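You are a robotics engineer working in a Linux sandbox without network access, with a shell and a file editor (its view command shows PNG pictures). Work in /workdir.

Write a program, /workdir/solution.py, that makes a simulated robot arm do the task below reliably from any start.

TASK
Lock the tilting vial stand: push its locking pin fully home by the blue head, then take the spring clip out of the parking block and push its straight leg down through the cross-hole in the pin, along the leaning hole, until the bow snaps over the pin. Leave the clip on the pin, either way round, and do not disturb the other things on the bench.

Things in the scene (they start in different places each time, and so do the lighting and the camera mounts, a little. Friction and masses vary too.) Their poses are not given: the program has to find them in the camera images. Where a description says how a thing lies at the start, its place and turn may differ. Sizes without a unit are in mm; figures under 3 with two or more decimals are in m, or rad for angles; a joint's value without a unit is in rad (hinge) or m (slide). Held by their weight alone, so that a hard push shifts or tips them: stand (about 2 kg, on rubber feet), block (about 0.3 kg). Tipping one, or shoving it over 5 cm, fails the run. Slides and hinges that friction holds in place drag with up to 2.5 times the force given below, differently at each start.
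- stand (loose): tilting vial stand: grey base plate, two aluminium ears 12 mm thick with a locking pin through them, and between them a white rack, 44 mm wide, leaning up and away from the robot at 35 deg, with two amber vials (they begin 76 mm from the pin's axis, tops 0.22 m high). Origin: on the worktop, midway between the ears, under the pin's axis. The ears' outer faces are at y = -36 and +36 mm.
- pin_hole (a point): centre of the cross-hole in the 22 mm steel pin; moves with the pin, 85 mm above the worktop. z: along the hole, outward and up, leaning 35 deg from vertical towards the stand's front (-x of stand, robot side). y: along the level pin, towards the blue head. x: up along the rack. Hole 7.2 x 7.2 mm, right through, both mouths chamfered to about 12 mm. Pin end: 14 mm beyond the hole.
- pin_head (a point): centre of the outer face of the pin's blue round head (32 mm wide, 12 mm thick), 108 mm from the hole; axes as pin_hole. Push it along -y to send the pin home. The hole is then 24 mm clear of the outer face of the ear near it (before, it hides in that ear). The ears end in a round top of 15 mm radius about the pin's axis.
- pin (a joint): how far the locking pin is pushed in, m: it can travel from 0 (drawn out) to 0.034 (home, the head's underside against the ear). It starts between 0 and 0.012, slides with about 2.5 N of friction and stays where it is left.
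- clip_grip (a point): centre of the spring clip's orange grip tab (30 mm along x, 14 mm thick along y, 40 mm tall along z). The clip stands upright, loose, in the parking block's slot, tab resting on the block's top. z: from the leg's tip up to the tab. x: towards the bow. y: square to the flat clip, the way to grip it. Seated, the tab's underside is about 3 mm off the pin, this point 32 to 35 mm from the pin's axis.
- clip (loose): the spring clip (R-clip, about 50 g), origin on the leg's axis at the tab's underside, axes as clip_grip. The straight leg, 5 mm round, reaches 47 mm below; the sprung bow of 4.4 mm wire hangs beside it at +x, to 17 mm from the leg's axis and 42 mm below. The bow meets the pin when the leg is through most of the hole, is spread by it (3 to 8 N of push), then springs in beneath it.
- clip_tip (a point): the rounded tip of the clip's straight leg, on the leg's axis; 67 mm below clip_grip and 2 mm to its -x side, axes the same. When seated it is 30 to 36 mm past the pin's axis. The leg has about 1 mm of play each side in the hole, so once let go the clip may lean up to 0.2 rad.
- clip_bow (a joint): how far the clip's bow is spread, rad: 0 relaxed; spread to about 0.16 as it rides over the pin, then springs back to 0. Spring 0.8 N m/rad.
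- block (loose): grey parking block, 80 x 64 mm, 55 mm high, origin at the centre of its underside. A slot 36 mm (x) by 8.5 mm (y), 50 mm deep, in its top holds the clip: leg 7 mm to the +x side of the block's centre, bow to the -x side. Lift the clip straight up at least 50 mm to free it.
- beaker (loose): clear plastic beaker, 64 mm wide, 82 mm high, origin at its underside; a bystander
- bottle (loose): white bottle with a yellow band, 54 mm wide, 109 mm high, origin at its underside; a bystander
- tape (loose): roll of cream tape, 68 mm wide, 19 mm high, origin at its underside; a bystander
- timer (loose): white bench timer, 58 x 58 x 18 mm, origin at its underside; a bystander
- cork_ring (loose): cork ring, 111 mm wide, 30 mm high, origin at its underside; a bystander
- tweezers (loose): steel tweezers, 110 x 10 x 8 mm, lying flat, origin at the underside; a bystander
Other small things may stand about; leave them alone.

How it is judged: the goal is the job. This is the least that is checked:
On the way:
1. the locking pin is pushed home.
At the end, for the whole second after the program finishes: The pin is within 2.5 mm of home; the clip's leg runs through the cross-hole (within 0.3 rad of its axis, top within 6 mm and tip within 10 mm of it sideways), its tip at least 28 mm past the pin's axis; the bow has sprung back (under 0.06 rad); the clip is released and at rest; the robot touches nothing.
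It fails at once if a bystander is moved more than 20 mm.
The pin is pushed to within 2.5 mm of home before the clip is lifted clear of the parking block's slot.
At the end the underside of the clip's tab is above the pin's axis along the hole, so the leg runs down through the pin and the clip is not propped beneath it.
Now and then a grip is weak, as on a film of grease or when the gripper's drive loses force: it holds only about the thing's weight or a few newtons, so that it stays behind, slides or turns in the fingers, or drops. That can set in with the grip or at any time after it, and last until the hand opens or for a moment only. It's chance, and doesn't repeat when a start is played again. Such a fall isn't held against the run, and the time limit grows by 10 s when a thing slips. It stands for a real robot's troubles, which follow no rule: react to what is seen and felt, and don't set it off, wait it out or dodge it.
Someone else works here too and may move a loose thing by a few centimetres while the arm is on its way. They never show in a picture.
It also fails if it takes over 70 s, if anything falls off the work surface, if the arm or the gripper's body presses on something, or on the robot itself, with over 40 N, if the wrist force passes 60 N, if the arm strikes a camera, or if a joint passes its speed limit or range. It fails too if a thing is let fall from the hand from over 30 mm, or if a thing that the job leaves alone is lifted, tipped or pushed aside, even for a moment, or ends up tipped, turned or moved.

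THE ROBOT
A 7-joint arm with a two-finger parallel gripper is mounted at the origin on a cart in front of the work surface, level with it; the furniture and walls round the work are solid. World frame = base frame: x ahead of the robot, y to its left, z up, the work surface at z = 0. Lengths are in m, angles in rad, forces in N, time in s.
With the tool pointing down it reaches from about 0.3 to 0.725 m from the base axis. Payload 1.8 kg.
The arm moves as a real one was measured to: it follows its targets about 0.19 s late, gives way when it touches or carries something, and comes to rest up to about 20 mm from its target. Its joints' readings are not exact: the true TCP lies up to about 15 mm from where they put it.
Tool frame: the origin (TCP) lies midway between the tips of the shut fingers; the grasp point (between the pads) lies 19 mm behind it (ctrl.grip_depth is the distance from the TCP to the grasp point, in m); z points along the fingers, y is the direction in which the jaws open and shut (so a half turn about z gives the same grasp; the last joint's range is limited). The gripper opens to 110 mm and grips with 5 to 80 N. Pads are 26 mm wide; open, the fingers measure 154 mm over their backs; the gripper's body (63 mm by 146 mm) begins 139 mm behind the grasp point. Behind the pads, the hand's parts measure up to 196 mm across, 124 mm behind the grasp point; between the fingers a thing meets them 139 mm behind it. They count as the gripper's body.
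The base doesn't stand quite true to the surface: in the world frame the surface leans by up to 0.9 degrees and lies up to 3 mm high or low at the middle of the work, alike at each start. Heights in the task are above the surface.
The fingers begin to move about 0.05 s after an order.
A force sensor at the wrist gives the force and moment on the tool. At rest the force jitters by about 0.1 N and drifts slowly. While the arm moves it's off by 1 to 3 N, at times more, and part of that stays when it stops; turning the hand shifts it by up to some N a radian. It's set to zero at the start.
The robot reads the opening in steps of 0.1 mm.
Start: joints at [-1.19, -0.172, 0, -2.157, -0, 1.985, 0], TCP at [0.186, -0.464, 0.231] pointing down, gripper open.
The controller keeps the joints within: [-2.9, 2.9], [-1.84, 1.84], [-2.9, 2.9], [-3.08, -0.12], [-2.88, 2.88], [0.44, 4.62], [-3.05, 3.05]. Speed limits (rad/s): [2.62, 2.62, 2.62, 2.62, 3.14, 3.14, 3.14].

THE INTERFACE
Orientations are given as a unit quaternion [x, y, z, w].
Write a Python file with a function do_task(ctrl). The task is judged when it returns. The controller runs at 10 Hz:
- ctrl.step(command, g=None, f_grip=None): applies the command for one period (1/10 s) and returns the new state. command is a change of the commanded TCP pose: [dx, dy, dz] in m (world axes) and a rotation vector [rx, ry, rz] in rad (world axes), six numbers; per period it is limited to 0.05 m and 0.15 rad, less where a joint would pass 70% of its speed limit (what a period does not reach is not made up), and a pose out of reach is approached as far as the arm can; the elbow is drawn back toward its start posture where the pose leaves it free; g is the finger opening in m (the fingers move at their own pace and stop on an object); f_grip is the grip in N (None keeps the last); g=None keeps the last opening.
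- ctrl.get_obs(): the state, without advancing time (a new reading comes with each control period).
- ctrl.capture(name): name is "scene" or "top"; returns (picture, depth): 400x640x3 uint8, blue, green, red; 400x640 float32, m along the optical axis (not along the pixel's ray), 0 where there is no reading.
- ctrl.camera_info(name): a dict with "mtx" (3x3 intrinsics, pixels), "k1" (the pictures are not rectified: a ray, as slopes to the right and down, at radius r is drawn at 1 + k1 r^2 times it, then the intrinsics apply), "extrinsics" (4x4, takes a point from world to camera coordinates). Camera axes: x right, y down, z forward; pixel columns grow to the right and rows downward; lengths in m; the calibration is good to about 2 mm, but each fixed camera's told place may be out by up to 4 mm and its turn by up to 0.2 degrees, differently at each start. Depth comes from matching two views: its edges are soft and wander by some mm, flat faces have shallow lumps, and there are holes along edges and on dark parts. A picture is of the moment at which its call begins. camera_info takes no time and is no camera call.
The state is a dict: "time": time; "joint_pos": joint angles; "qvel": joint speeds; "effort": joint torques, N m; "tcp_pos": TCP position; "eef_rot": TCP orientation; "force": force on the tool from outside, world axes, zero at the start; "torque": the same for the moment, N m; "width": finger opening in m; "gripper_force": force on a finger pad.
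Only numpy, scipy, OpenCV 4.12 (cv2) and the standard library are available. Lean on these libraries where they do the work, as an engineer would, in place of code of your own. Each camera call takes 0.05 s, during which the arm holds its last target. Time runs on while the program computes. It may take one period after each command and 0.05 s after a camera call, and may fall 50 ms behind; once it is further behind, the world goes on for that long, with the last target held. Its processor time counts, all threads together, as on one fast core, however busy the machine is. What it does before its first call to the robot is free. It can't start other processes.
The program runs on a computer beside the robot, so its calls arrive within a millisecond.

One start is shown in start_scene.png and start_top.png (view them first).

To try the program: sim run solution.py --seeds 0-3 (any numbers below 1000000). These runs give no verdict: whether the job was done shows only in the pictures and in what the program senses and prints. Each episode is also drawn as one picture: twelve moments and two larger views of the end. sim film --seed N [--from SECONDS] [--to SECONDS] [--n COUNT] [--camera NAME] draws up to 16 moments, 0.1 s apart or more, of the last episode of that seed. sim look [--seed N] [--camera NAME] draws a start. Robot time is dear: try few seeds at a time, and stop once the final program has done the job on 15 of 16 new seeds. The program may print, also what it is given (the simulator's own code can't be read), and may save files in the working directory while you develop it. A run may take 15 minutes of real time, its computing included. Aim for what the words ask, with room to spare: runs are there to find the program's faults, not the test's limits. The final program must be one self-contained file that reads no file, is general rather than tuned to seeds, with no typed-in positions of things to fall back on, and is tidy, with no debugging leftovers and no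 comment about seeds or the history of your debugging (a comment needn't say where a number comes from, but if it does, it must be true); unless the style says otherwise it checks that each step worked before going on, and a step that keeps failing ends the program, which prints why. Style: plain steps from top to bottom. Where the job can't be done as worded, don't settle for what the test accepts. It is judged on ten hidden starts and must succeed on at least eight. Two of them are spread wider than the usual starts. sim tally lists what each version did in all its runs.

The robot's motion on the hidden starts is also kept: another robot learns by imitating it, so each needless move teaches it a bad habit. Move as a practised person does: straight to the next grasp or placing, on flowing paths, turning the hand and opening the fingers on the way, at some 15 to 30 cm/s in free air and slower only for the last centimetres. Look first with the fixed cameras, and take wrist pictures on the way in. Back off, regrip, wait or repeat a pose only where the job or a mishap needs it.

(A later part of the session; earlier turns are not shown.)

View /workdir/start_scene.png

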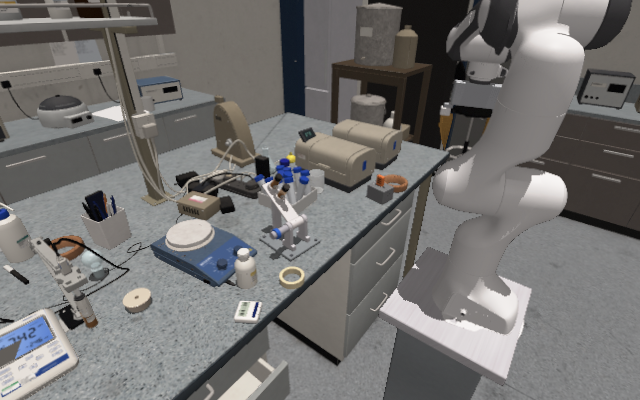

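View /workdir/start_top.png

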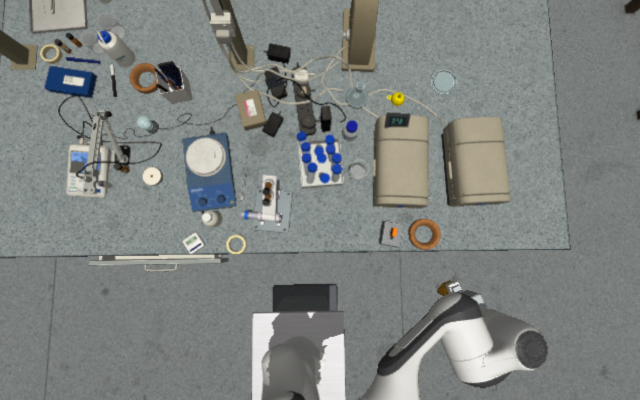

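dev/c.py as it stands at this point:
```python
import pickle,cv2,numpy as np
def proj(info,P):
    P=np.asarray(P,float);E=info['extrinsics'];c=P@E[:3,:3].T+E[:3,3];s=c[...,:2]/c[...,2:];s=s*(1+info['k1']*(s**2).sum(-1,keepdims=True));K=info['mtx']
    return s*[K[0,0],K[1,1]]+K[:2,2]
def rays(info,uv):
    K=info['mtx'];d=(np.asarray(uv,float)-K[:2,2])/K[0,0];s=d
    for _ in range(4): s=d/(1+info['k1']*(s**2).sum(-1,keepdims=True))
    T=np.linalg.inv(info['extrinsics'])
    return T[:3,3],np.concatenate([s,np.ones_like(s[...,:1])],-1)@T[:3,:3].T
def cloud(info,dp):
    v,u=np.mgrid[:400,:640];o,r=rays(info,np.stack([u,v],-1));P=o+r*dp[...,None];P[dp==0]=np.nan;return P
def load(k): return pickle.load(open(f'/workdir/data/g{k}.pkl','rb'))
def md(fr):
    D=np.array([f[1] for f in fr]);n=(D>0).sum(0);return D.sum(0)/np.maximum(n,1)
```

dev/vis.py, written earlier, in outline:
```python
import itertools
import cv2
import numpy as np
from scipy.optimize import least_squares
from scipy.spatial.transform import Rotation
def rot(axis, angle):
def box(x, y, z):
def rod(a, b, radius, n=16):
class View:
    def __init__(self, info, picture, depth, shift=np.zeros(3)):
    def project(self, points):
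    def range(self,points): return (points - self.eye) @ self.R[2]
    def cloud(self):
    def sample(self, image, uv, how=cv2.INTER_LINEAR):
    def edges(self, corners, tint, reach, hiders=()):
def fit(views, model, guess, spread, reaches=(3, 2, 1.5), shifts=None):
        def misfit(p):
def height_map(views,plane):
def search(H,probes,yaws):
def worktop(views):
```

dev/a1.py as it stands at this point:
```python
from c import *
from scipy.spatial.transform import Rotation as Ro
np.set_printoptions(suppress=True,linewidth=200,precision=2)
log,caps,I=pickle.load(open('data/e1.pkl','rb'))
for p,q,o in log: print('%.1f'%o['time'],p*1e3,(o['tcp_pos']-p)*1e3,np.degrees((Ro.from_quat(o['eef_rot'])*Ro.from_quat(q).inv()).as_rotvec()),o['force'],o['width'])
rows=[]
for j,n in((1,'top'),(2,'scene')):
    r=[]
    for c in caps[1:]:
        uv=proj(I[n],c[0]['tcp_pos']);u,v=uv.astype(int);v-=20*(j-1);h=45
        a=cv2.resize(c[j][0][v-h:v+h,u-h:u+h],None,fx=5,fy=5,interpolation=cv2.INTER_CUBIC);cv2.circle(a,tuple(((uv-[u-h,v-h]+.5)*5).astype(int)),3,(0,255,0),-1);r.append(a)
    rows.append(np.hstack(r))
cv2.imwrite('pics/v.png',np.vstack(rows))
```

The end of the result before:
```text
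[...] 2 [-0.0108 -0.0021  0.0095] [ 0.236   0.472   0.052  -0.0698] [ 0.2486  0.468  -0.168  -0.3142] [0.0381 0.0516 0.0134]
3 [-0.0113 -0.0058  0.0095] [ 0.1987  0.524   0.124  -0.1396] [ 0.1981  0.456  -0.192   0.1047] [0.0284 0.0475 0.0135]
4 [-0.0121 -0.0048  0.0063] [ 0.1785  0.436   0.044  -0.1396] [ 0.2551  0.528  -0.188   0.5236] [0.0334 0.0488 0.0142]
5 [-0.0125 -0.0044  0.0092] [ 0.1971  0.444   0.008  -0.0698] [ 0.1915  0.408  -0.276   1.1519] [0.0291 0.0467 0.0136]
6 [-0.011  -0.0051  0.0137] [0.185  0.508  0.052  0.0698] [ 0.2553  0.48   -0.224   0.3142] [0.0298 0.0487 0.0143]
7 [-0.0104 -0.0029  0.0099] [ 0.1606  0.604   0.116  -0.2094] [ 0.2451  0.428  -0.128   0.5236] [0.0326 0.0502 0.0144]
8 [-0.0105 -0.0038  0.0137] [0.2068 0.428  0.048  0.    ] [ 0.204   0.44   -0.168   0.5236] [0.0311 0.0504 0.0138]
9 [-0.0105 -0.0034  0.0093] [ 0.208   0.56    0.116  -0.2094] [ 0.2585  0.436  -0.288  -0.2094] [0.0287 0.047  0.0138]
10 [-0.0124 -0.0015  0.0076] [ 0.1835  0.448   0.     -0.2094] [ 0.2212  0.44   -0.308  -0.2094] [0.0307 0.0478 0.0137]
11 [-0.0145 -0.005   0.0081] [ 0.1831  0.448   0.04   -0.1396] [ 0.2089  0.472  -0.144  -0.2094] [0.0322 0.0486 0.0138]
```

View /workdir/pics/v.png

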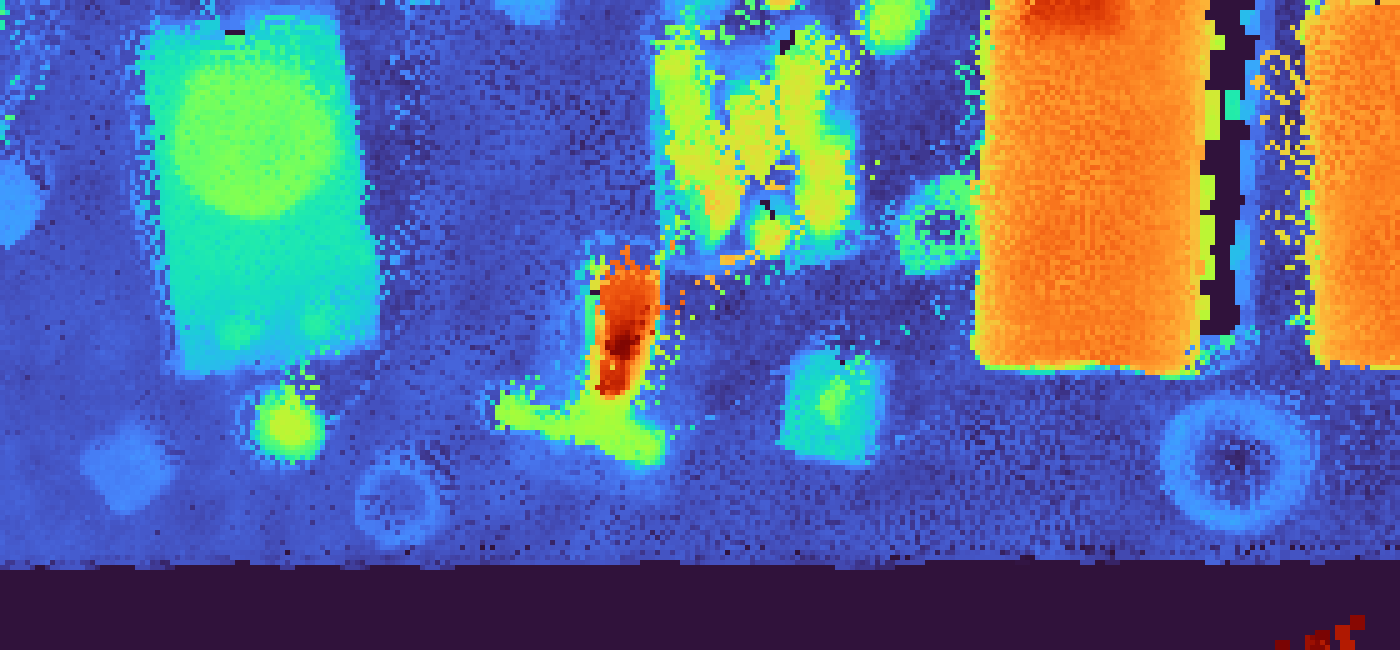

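```bash
cd /workdir; cat > dev/tri.py <<'E'
from c import *
from vis import rot
np.set_printoptions(suppress=True,precision=1)
picks={(3,(.5,.12,.09)):dict(fl=((389,497),(1285,720)),fr=((672,483),(1503,559)),bl=((372,143),(988,561)),head=((284,383),(1143,514)),cap1=((443,220),(1195,68)),pfl=((360,521),(1288,768)),pfr=((710,505),(1547,562)),pbl=((345,122),(946,578)),boltl=((441,447),(1295,628)),boltr=((602,438),(1420,535))),
(7,(.56,.1,.09)):dict(fl=((301,1332),(1191,1645)),fr=((589,1364),(1450,1510)),bl=((347,972),(973,1479)),head=((214,1193),(1053,1427)),cap1=((400,1050),(1137,1010)))}
for (k,P),pk in picks.items():
    d=load(k);X={}
    for name,(a,b) in pk.items():
        A=np.zeros((3,3));B=np.zeros(3)
        for n,p in(('top',a),('scene',b)):
            u=proj(d[n+'_info'],P).astype(int)-45+(np.array(p)%900+.5)/10-.5
            o,r=rays(d[n+'_info'],u);r/=np.linalg.norm(r);M=np.eye(3)-np.outer(r,r);A+=M;B+=M@o
        X[name]=np.linalg.solve(A,B)
    e=X['bl']-X['fl'];f=X['fl']-X['fr'];yaw=(np.arctan2(e[1],e[0])+np.arctan2(-f[0],f[1]))/2;print(np.degrees(yaw),X['head']*1e3)
    for n in X: print(n,(X[n]-X['head'])@rot('z',yaw)*1e3+[0,0,85])
E
python3 dev/tri.py
```

```text
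2.2981300017392283 [527.8 180.5  88.2]
fl [-35.6 -21.7  10.5]
fr [ -36.5 -125.1   10.8]
bl [ 94.  -20.6   9. ]
head [ 0.  0. 85.]
cap1 [ 40.4 -71.9 190.1]
pfl [-44.7 -10.6   4.1]
pfr [ -44.8 -138.1    5.8]
pbl [103.1 -10.1   3.9]
boltl [-19.8 -43.6  24.7]
boltr [ -20.2 -102.2   26.4]
-7.538496927083182 [617.1 182.1  84.9]
fl [-35.3 -20.4   8.8]
fr [ -35.3 -124.5    9.1]
bl [ 95.8 -20.5   6.1]
head [ 0.  0. 85.]
cap1 [ 39.2 -71.5 189.4]
```

```bash
cd /workdir; cat > dev/s2.py <<'E'
from vis import *
from c import load,md
import time,pickle
np.set_printoptions(suppress=True,linewidth=200,precision=2)
co=pickle.load(open('data/coarse.pkl','rb'))
names='sx0 sx1 sy sz sr px0 px1 py pz rl rz0 rz1 c1 c2 cz0 cz1 cr hub'.split()
D0=np.array([-35.5,94.5,52,9,4,-45.5,104.5,62,8,160,-5,5,92,132,52,64,10,15.])/1e3
def stand_parts(D,travel):
    sx0,sx1,sy,sz,sr,px0,px1,py,pz,rl,rz0,rz1,c1,c2,cz0,cz1,cr,hub=D
    rack=lambda P:P@rot('y',-LEAN).T+[0,0,.085]
    y=.082-travel
    return [(rod([0,y,.085],[0,y-.012,.085],.016),'blue',3,(1,)),
      (rod([0,y,.085],[0,y+.01,.085],.010),'grey',0,()),
      (rack(box([0,rl],[-.022,.022],[rz0,rz1])),'light',1,(3,4,5,6)),
      (rod([0,-.036,.085],[0,.036,.085],hub),'light',1,(2,)),
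      (rack(rod([c1,0,cz0],[c1,0,cz1],cr)),'dark',1,()),
      (rack(rod([c2,0,cz0],[c2,0,cz1],cr)),'dark',1,()),
      (rack(box([c1-.01,c2+.01],[-.01,.01],[0,cz0])),'grey',0,()),
      (box([px0,px1],[-py,py],[0,pz]),'grey',.5,(0,1,2,3,6))]+[(rod([x,yy,sz-.001],[x,yy,sz],sr),'dark',2,(0,1,2,3,6)) for x in(sx0,sx1) for yy in(-sy,sy)]
def mk(pl,V,D):
    up=Rotation.from_rotvec([pl[1],-pl[0],0]).as_matrix()
    def model(p,vi):
        R=up@rot('z',p[3]);t=p[:3]+(p[5:8] if vi else 0)
        return [(c@R.T+t,*r) for c,*r in stand_parts(p[8:] if len(p)>8 else D,p[4])]
    return model
if __name__=='__main__':
  D=D0.copy()
  for it in range(3):
    ims=[];Ds=[]
    for k in range(12):
        d=load(k);V=[View(d[n+'_info'],*d[n][0]) for n in('top','scene')];pl,s,b=co[k]
        m=mk(pl,V,D);g=[s[1],s[2],pl@[s[1],s[2],1],s[3],.006,0,0,0]
        t=time.time()
        p,sup,res=fit(V,m,g,[.01,.01,.005,.1,.006,.004,.004,.004],(5,4,3,2,1.5,1.5));t=time.time()-t
        p2,sup,res=fit(V,m,np.r_[p,D],[.01,.01,.005,.1,.006,.004,.004,.004]+[.003]*len(D),(3,2,1.5));Ds.append(p2[8:])
        if it==2:print(k,p[:3]*1e3,np.degrees([p[3],p2[3]]),p[4:]*1e3,np.median(np.abs(res)),t)
        if k<6: ims.append(np.vstack([draw(V[i],m(p,i),p[:3]+[.03,0,.09],40,7) for i in(0,1)]))
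    D=np.median(Ds,0);print(dict(zip(names,(D*1e3).round(1).tolist())));print(np.std(Ds,0)*1e3)
  cv2.imwrite('pics/v.png',np.vstack([np.hstack(ims[:3]),np.hstack(ims[3:])]))
E
OMP_NUM_THREADS=1 python3 dev/s2.py
```

View /workdir/pics/v.png

```text
{'sx0': -33.4, 'sx1': 95.9, 'sy': 52.0, 'sz': 8.4, 'sr': 4.5, 'px0': -45.5, 'px1': 104.5, 'py': 62.1, 'pz': 7.6, 'rl': 156.3, 'rz0': -2.9, 'rz1': 1.0, 'c1': 91.9, 'c2': 130.5, 'cz0': 54.3, 'cz1': 66.1, 'cr': 10.2, 'hub': 11.2}
[0.33 0.49 0.19 0.62 0.18 1.73 0.38 0.63 0.26 1.24 1.03 1.43 0.28 0.43 0.46 0.6  0.17 1.23]
{'sx0': -33.0, 'sx1': 96.2, 'sy': 51.9, 'sz': 7.8, 'sr': 4.5, 'px0': -45.9, 'px1': 104.5, 'py': 62.2, 'pz': 7.3, 'rl': 155.8, 'rz0': -2.9, 'rz1': -0.4, 'c1': 92.0, 'c2': 130.3, 'cz0': 55.0, 'cz1': 67.5, 'cr': 10.2, 'hub': 9.9}
[0.28 0.44 0.22 0.62 0.18 1.35 0.3  0.57 0.28 0.38 0.85 0.55 0.23 0.29 0.33 0.47 0.16 0.7 ]
0 [561.37 109.55   0.35] [12.59 12.52] [-2.87  2.17 -2.37  2.67] 0.2149334047347137 0.08110427856445312
1 [479.02  86.5    4.87] [8.79 8.99] [ 4.06 -5.68 -4.21 -1.48] 0.18373797038261452 0.08035039901733398
2 [477.81  56.7    2.36] [-11.43 -11.41] [ 2.4  -3.03  0.39 -2.15] 0.1966028108706744 0.07762336730957031
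3 [526.64 105.97   3.63] [2.45 2.56] [-0.78  3.82  1.03  1.04] 0.17371836567907617 0.07838320732116699
4 [436.64  44.71   4.78] [-11.57 -11.51] [ 0.29  4.11 -1.66  2.5 ] 0.16425223686331086 0.07974076271057129
5 [445.29   8.69   5.26] [-6.22 -6.18] [5.84 4.57 0.38 1.98] 0.19831364678818778 0.08181023597717285
6 [507.57  48.29   6.43] [1.68 1.76] [-0.24  3.49  1.2   0.84] 0.16980946680842446 0.07335925102233887
7 [606.22 111.3    2.48] [-7.57 -7.57] [ 0.6  -2.73 -1.84 -1.62] 0.16299858674349268 0.07479286193847656
8 [433.94  27.65   7.65] [13.85 13.94] [-2.32  5.2   0.01  1.01] 0.1769458448636721 0.07805728912353516
9 [564.64 101.61   3.23] [-7.97 -7.93] [-0.83 -5.21 -3.15 -1.9 ] 0.14350044008817608 0.08060622215270996
10 [453.66  -3.96   4.43] [-12.61 -12.56] [ 3.38 -0.32 -1.68  1.88] 0.20976491830892174 0.07715654373168945
11 [447.58  35.26   4.24] [-13.31 -13.33] [4.68 3.32 0.45 1.15] 0.1844038952570199 0.07212090492248535
{'sx0': -32.9, 'sx1': 96.4, 'sy': 51.9, 'sz': 7.5, 'sr': 4.5, 'px0': -45.8, 'px1': 104.6, 'py': 62.2, 'pz': 7.0, 'rl': 155.8, 'rz0': -3.1, 'rz1': -0.9, 'c1': 92.2, 'c2': 130.3, 'cz0': 54.9, 'cz1': 68.1, 'cr': 10.2, 'hub': 9.7}
[0.31 0.47 0.25 0.61 0.2  1.44 0.29 0.57 0.28 0.43 0.83 0.57 0.23 0.32 0.34 0.46 0.15 0.7 ]
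```

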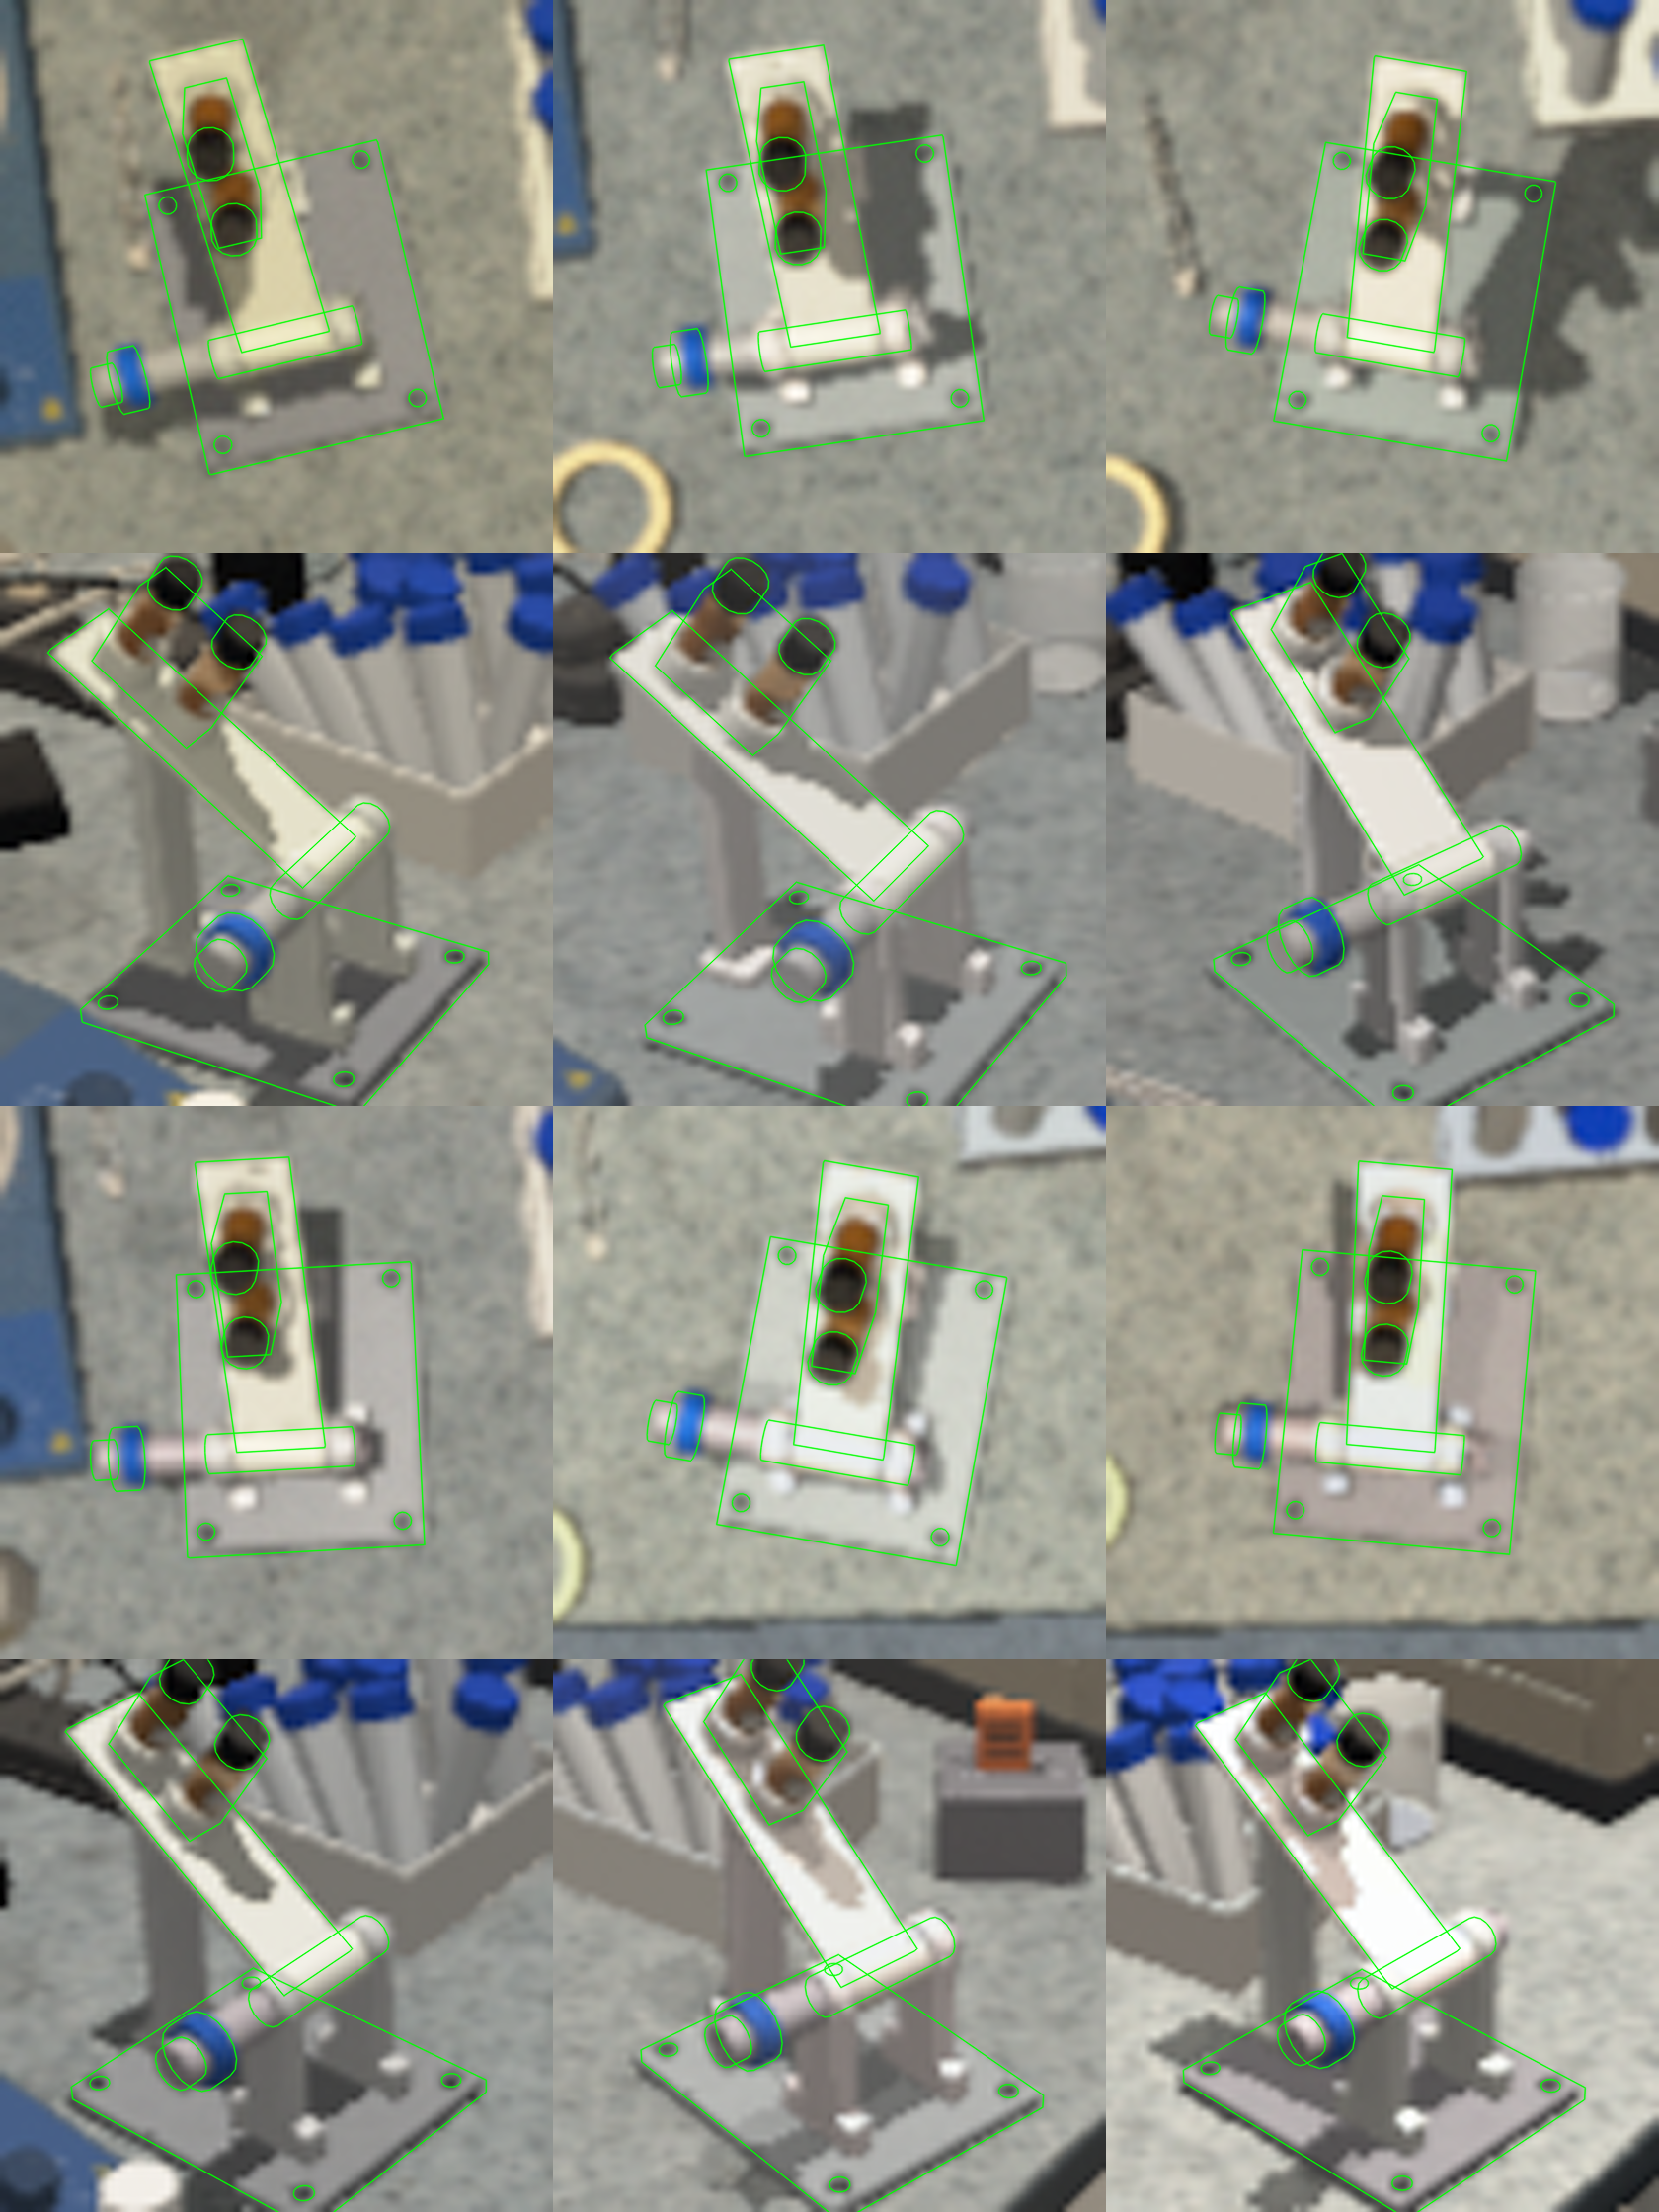

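```bash
cd /workdir; sed -i "s/hub),'light',1,(2,))/.015),'light',0,(2,))/" dev/s2.py; OMP_NUM_THREADS=1 python3 dev/s2.py | tail -14
cat > dev/s3.py <<'E'
from s2 import *
D=np.array([-35,95,52,8,4.5,-45.5,104.5,62,7.5,156,-1,1,92,130,55,68,10.2,15.])/1e3
def frame(V):
    pl=worktop(V);H=height_map(V[:1],pl);s=search(H,STAND_PROBES,np.radians(np.arange(-60,61,4)));b=search(H,BLOCK_PROBES,np.radians(np.arange(-90,90,6)))
    p,sup,res=fit(V,mk(pl,V,D),[s[1],s[2],pl@[s[1],s[2],1],s[3],.003,0,0,0],[.01,.01,.005,.1,.006,.004,.004,.004],(5,4,3,2,1.5,1.5))
    V[1].eye=V[1].eye-p[5:8];pl[2]+=p[2]-pl@[p[0],p[1],1];return pl,p,b
if __name__=='__main__':
  ims=[]
  for k in range(12):
    d=load(k);V=[View(d[n+'_info'],*d[n][0]) for n in('top','scene')];pl,p,b=frame(V)
    up=Rotation.from_rotvec([pl[1],-pl[0],0]).as_matrix()
    def m(p,vi):
        R=up@rot('z',p[3]);tab=box([-.015,.015],[-.007,.007],[.055,.095])@rot('z',p[6]).T+[p[4],p[5],0]
        return [(tab@R.T+p[:3],'orange',2,()),(box([-.04,.04],[-.032,.032],[0,.055])@R.T+p[:3],'grey',1,(0,))]
    rs=[]
    for dy in(0,np.pi/2):
        q,sup,res=fit(V,m,[b[1],b[2],pl@[b[1],b[2],1],b[3]+dy,0,0,0],[.01,.01,.002,.15,.006,.001,.03],(4,3,2,1.5,1.5));rs.append((sum(s[0] for s in sup.values()),q,sup))
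    _,q,sup=max(rs,key=lambda r:r[0]);print(k,[r[0] for r in rs],q[:2]*1e3,(q[2]-pl@[q[0],q[1],1])*1e3,np.degrees([b[3],q[3],q[6]]),q[4:6]*1e3,[tuple(map(int,s)) for s in sup.values()])
    ims.append(np.hstack([draw(V[i],m(q,i),q[:3]+[0,0,.05],21,7) for i in(0,1)]))
  cv2.imwrite('pics/v.png',np.vstack([np.hstack(ims[i:i+3]) for i in range(0,12,3)]))
  log,caps,I=pickle.load(open('data/e1.pkl','rb'))
  V=[View(I[n],*c) for n,c in zip(('top','scene'),caps[0][1:])];pl,p,b=frame(V);ims=[]
  for o,t,s in caps[1:]:
    V=[View(I['scene'],*s,shift=-p[5:8]),View(I['top'],*t)];R=Rotation.from_quat(o['eef_rot']).as_matrix();w=o['width']/2
    def m(p,vi):
        a,bb,L,h0,h1=p[3:];F=np.vstack([box([-h0,h0],[w,w+a],[0]),box([-h1,h1],[w,w+bb],[-L])])
        F=[F@R.T+o['tcp_pos']+p[:3],(F*[1,-1,1])@R.T+o['tcp_pos']+p[:3]]
        return [(F[0],'amber',1,(1,)),(F[1],'amber',1,(0,))]
    q,sup,res=fit(V[:2 if len(ims)<2 else 1],m,[0,0,0,.005,.03,.12,.013,.013],[.008]*3+[.005,.01,.01,.003,.003],(5,4,3,2,1.5,1.5));print(q*1e3,sup)
    ims.append(np.vstack([draw(V[i],m(q,i),o['tcp_pos']+[0,0,.06],32,7) for i in(0,1)]))
  cv2.imwrite('pics/w.png',np.hstack(ims))
E
OMP_NUM_THREADS=1 python3 dev/s3.py
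```

View /workdir/pics/v.png

View /workdir/pics/w.png

```text
0 [561.12 109.62   0.07] [12.49 12.48] [-2.89  2.36 -2.69  2.72] 0.19935984185990968 0.07828760147094727
1 [478.73  86.52   4.57] [8.71 8.93] [ 4.07 -5.63 -4.28 -1.27] 0.16963208739953306 0.0794820785522461
2 [477.27  56.9    2.52] [-11.54 -11.57] [ 2.6  -2.74  0.34 -2.35] 0.16713137503095674 0.0688939094543457
3 [526.15 106.01   3.58] [2.35 2.52] [-0.69  4.01  1.12  1.09] 0.16369102708586575 0.07418632507324219
4 [436.22  44.78   4.59] [-11.59 -11.57] [ 0.26  4.24 -1.75  2.51] 0.15224162807262095 0.07597184181213379
5 [444.81   8.86   5.31] [-6.36 -6.24] [6.02 4.51 0.64 1.99] 0.18980185019539397 0.0736844539642334
6 [507.09  48.4    6.51] [1.56 1.7 ] [-0.16  3.62  1.23  0.72] 0.16824112831515273 0.07261919975280762
7 [605.95 111.45   2.43] [-7.65 -7.61] [ 0.63 -2.86 -1.79 -1.55] 0.1562267428609986 0.07693219184875488
8 [433.41  27.64   7.61] [13.72 13.86] [-2.2   5.5  -0.11  0.88] 0.17225894610296166 0.08050036430358887
9 [564.06 101.7    3.37] [-8.04 -8.  ] [-0.6  -5.06 -2.91 -1.87] 0.13502667961174794 0.07672429084777832
10 [453.42  -3.88   4.22] [-12.62 -12.62] [ 3.34 -0.24 -1.77  1.92] 0.1939637418252595 0.0776667594909668
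11 [446.96  35.38   4.39] [-13.37 -13.4 ] [4.74 3.6  0.45 1.04] 0.1662715068639883 0.07666730880737305
{'sx0': -32.6, 'sx1': 96.8, 'sy': 51.9, 'sz': 7.5, 'sr': 4.5, 'px0': -45.5, 'px1': 104.8, 'py': 62.2, 'pz': 7.0, 'rl': 156.1, 'rz0': -3.1, 'rz1': -0.9, 'c1': 92.4, 'c2': 130.6, 'cz0': 54.7, 'cz1': 67.7, 'cr': 10.2, 'hub': 15.0}
[0.3  0.45 0.21 0.62 0.19 1.62 0.3  0.56 0.3  0.34 0.91 0.59 0.2  0.27 0.31 0.49 0.15 0.  ]
0 [np.int64(134), np.int64(93)] [ 447.67 -211.69] -1.9297330508109274 [-12.    -8.52   0.05] [2.98 0.24] [(25, 28), (42, 74), (28, 39), (39, 76)]
1 [np.int64(176), np.int64(100)] [ 449.5  -228.27] -2.2273519227770984 [24.   21.86  0.22] [ 6.48 -0.47] [(26, 28), (43, 77), (39, 39), (68, 75)]
2 [np.int64(177), np.int64(77)] [ 466.78 -167.47] -2.8271235650722764 [-12.   -14.78  -0.2 ] [ 6.73 -0.34] [(26, 26), (47, 56), (38, 39), (66, 78)]
3 [np.int64(177), np.int64(79)] [ 451.55 -195.12] -2.1654757967361253 [-6.   -6.26 -0.06] [ 4.19 -0.47] [(27, 28), (54, 83), (36, 39), (60, 76)]
4 [np.int64(170), np.int64(110)] [ 524.55 -185.  ] -0.8363975322600724 [42.   38.04  0.04] [ 4.02 -0.34] [(27, 29), (57, 85), (32, 38), (54, 70)]
5 [np.int64(135), np.int64(106)] [ 405.26 -274.92] -1.6101167029306425 [-18.   -21.86  -0.1 ] [ 2.59 -0.13] [(28, 29), (23, 70), (31, 38), (53, 74)]
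6 [np.int64(162), np.int64(94)] [ 478.7 -224.6] -2.2391360585524183 [30.   30.27 -0.01] [ 3.65 -0.41] [(28, 28), (46, 69), (37, 38), (51, 74)]
7 [np.int64(190), np.int64(83)] [ 425.43 -131.35] -2.1734424820853215 [30.   28.48  0.39] [ 4.8  -0.59] [(27, 27), (55, 69), (42, 42), (66, 67)]
8 [np.int64(185), np.int64(107)] [ 438.91 -167.35] -1.2255152185009273 [30.   28.05  0.23] [ 4.91 -0.74] [(28, 28), (60, 77), (38, 40), (59, 74)]
9 [np.int64(172), np.int64(116)] [ 438.69 -286.3 ] -1.51761110324537 [-12.   -12.89  -0.12] [ 7.22 -0.48] [(21, 29), (64, 81), (31, 37), (56, 72)]
10 [np.int64(152), np.int64(104)] [ 438.94 -308.16] -1.2209333757832839 [-12.   -12.87  -0.18] [ 7.04 -0.35] [(19, 29), (48, 76), (35, 37), (50, 72)]
11 [np.int64(156), np.int64(100)] [ 472.37 -146.93] -1.1102287091886605 [-12.   -13.01  -0.01] [ 3.72 -0.23] [(27, 28), (37, 75), (35, 38), (57, 73)]
[ -0.41   5.9   -3.27   3.81  37.81 107.19  13.57  16.18] {(0, 0): (np.int64(35), np.int64(39)), (0, 1): (np.int64(33), np.int64(40)), (1, 0): (np.int64(9), np.int64(12)), (1, 1): (np.int64(16), np.int64(18))}
[ -0.87   3.38  -2.77   5.31  40.   112.51  14.64  14.3 ] {(0, 0): (np.int64(25), np.int64(37)), (0, 1): (np.int64(33), np.int64(37)), (1, 0): (np.int64(5), np.int64(11)), (1, 1): (np.int64(12), np.int64(18))}
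[  1.33   4.77  -4.1    5.85  46.99 113.08  12.84  12.68] {(0, 0): (np.int64(70), np.int64(88)), (0, 1): (np.int64(75), np.int64(88))}
[  0.99   2.88  -3.04   7.93  38.82 113.15  14.53  14.44] {(0, 0): (np.int64(28), np.int64(45)), (0, 1): (np.int64(38), np.int64(45))}
```

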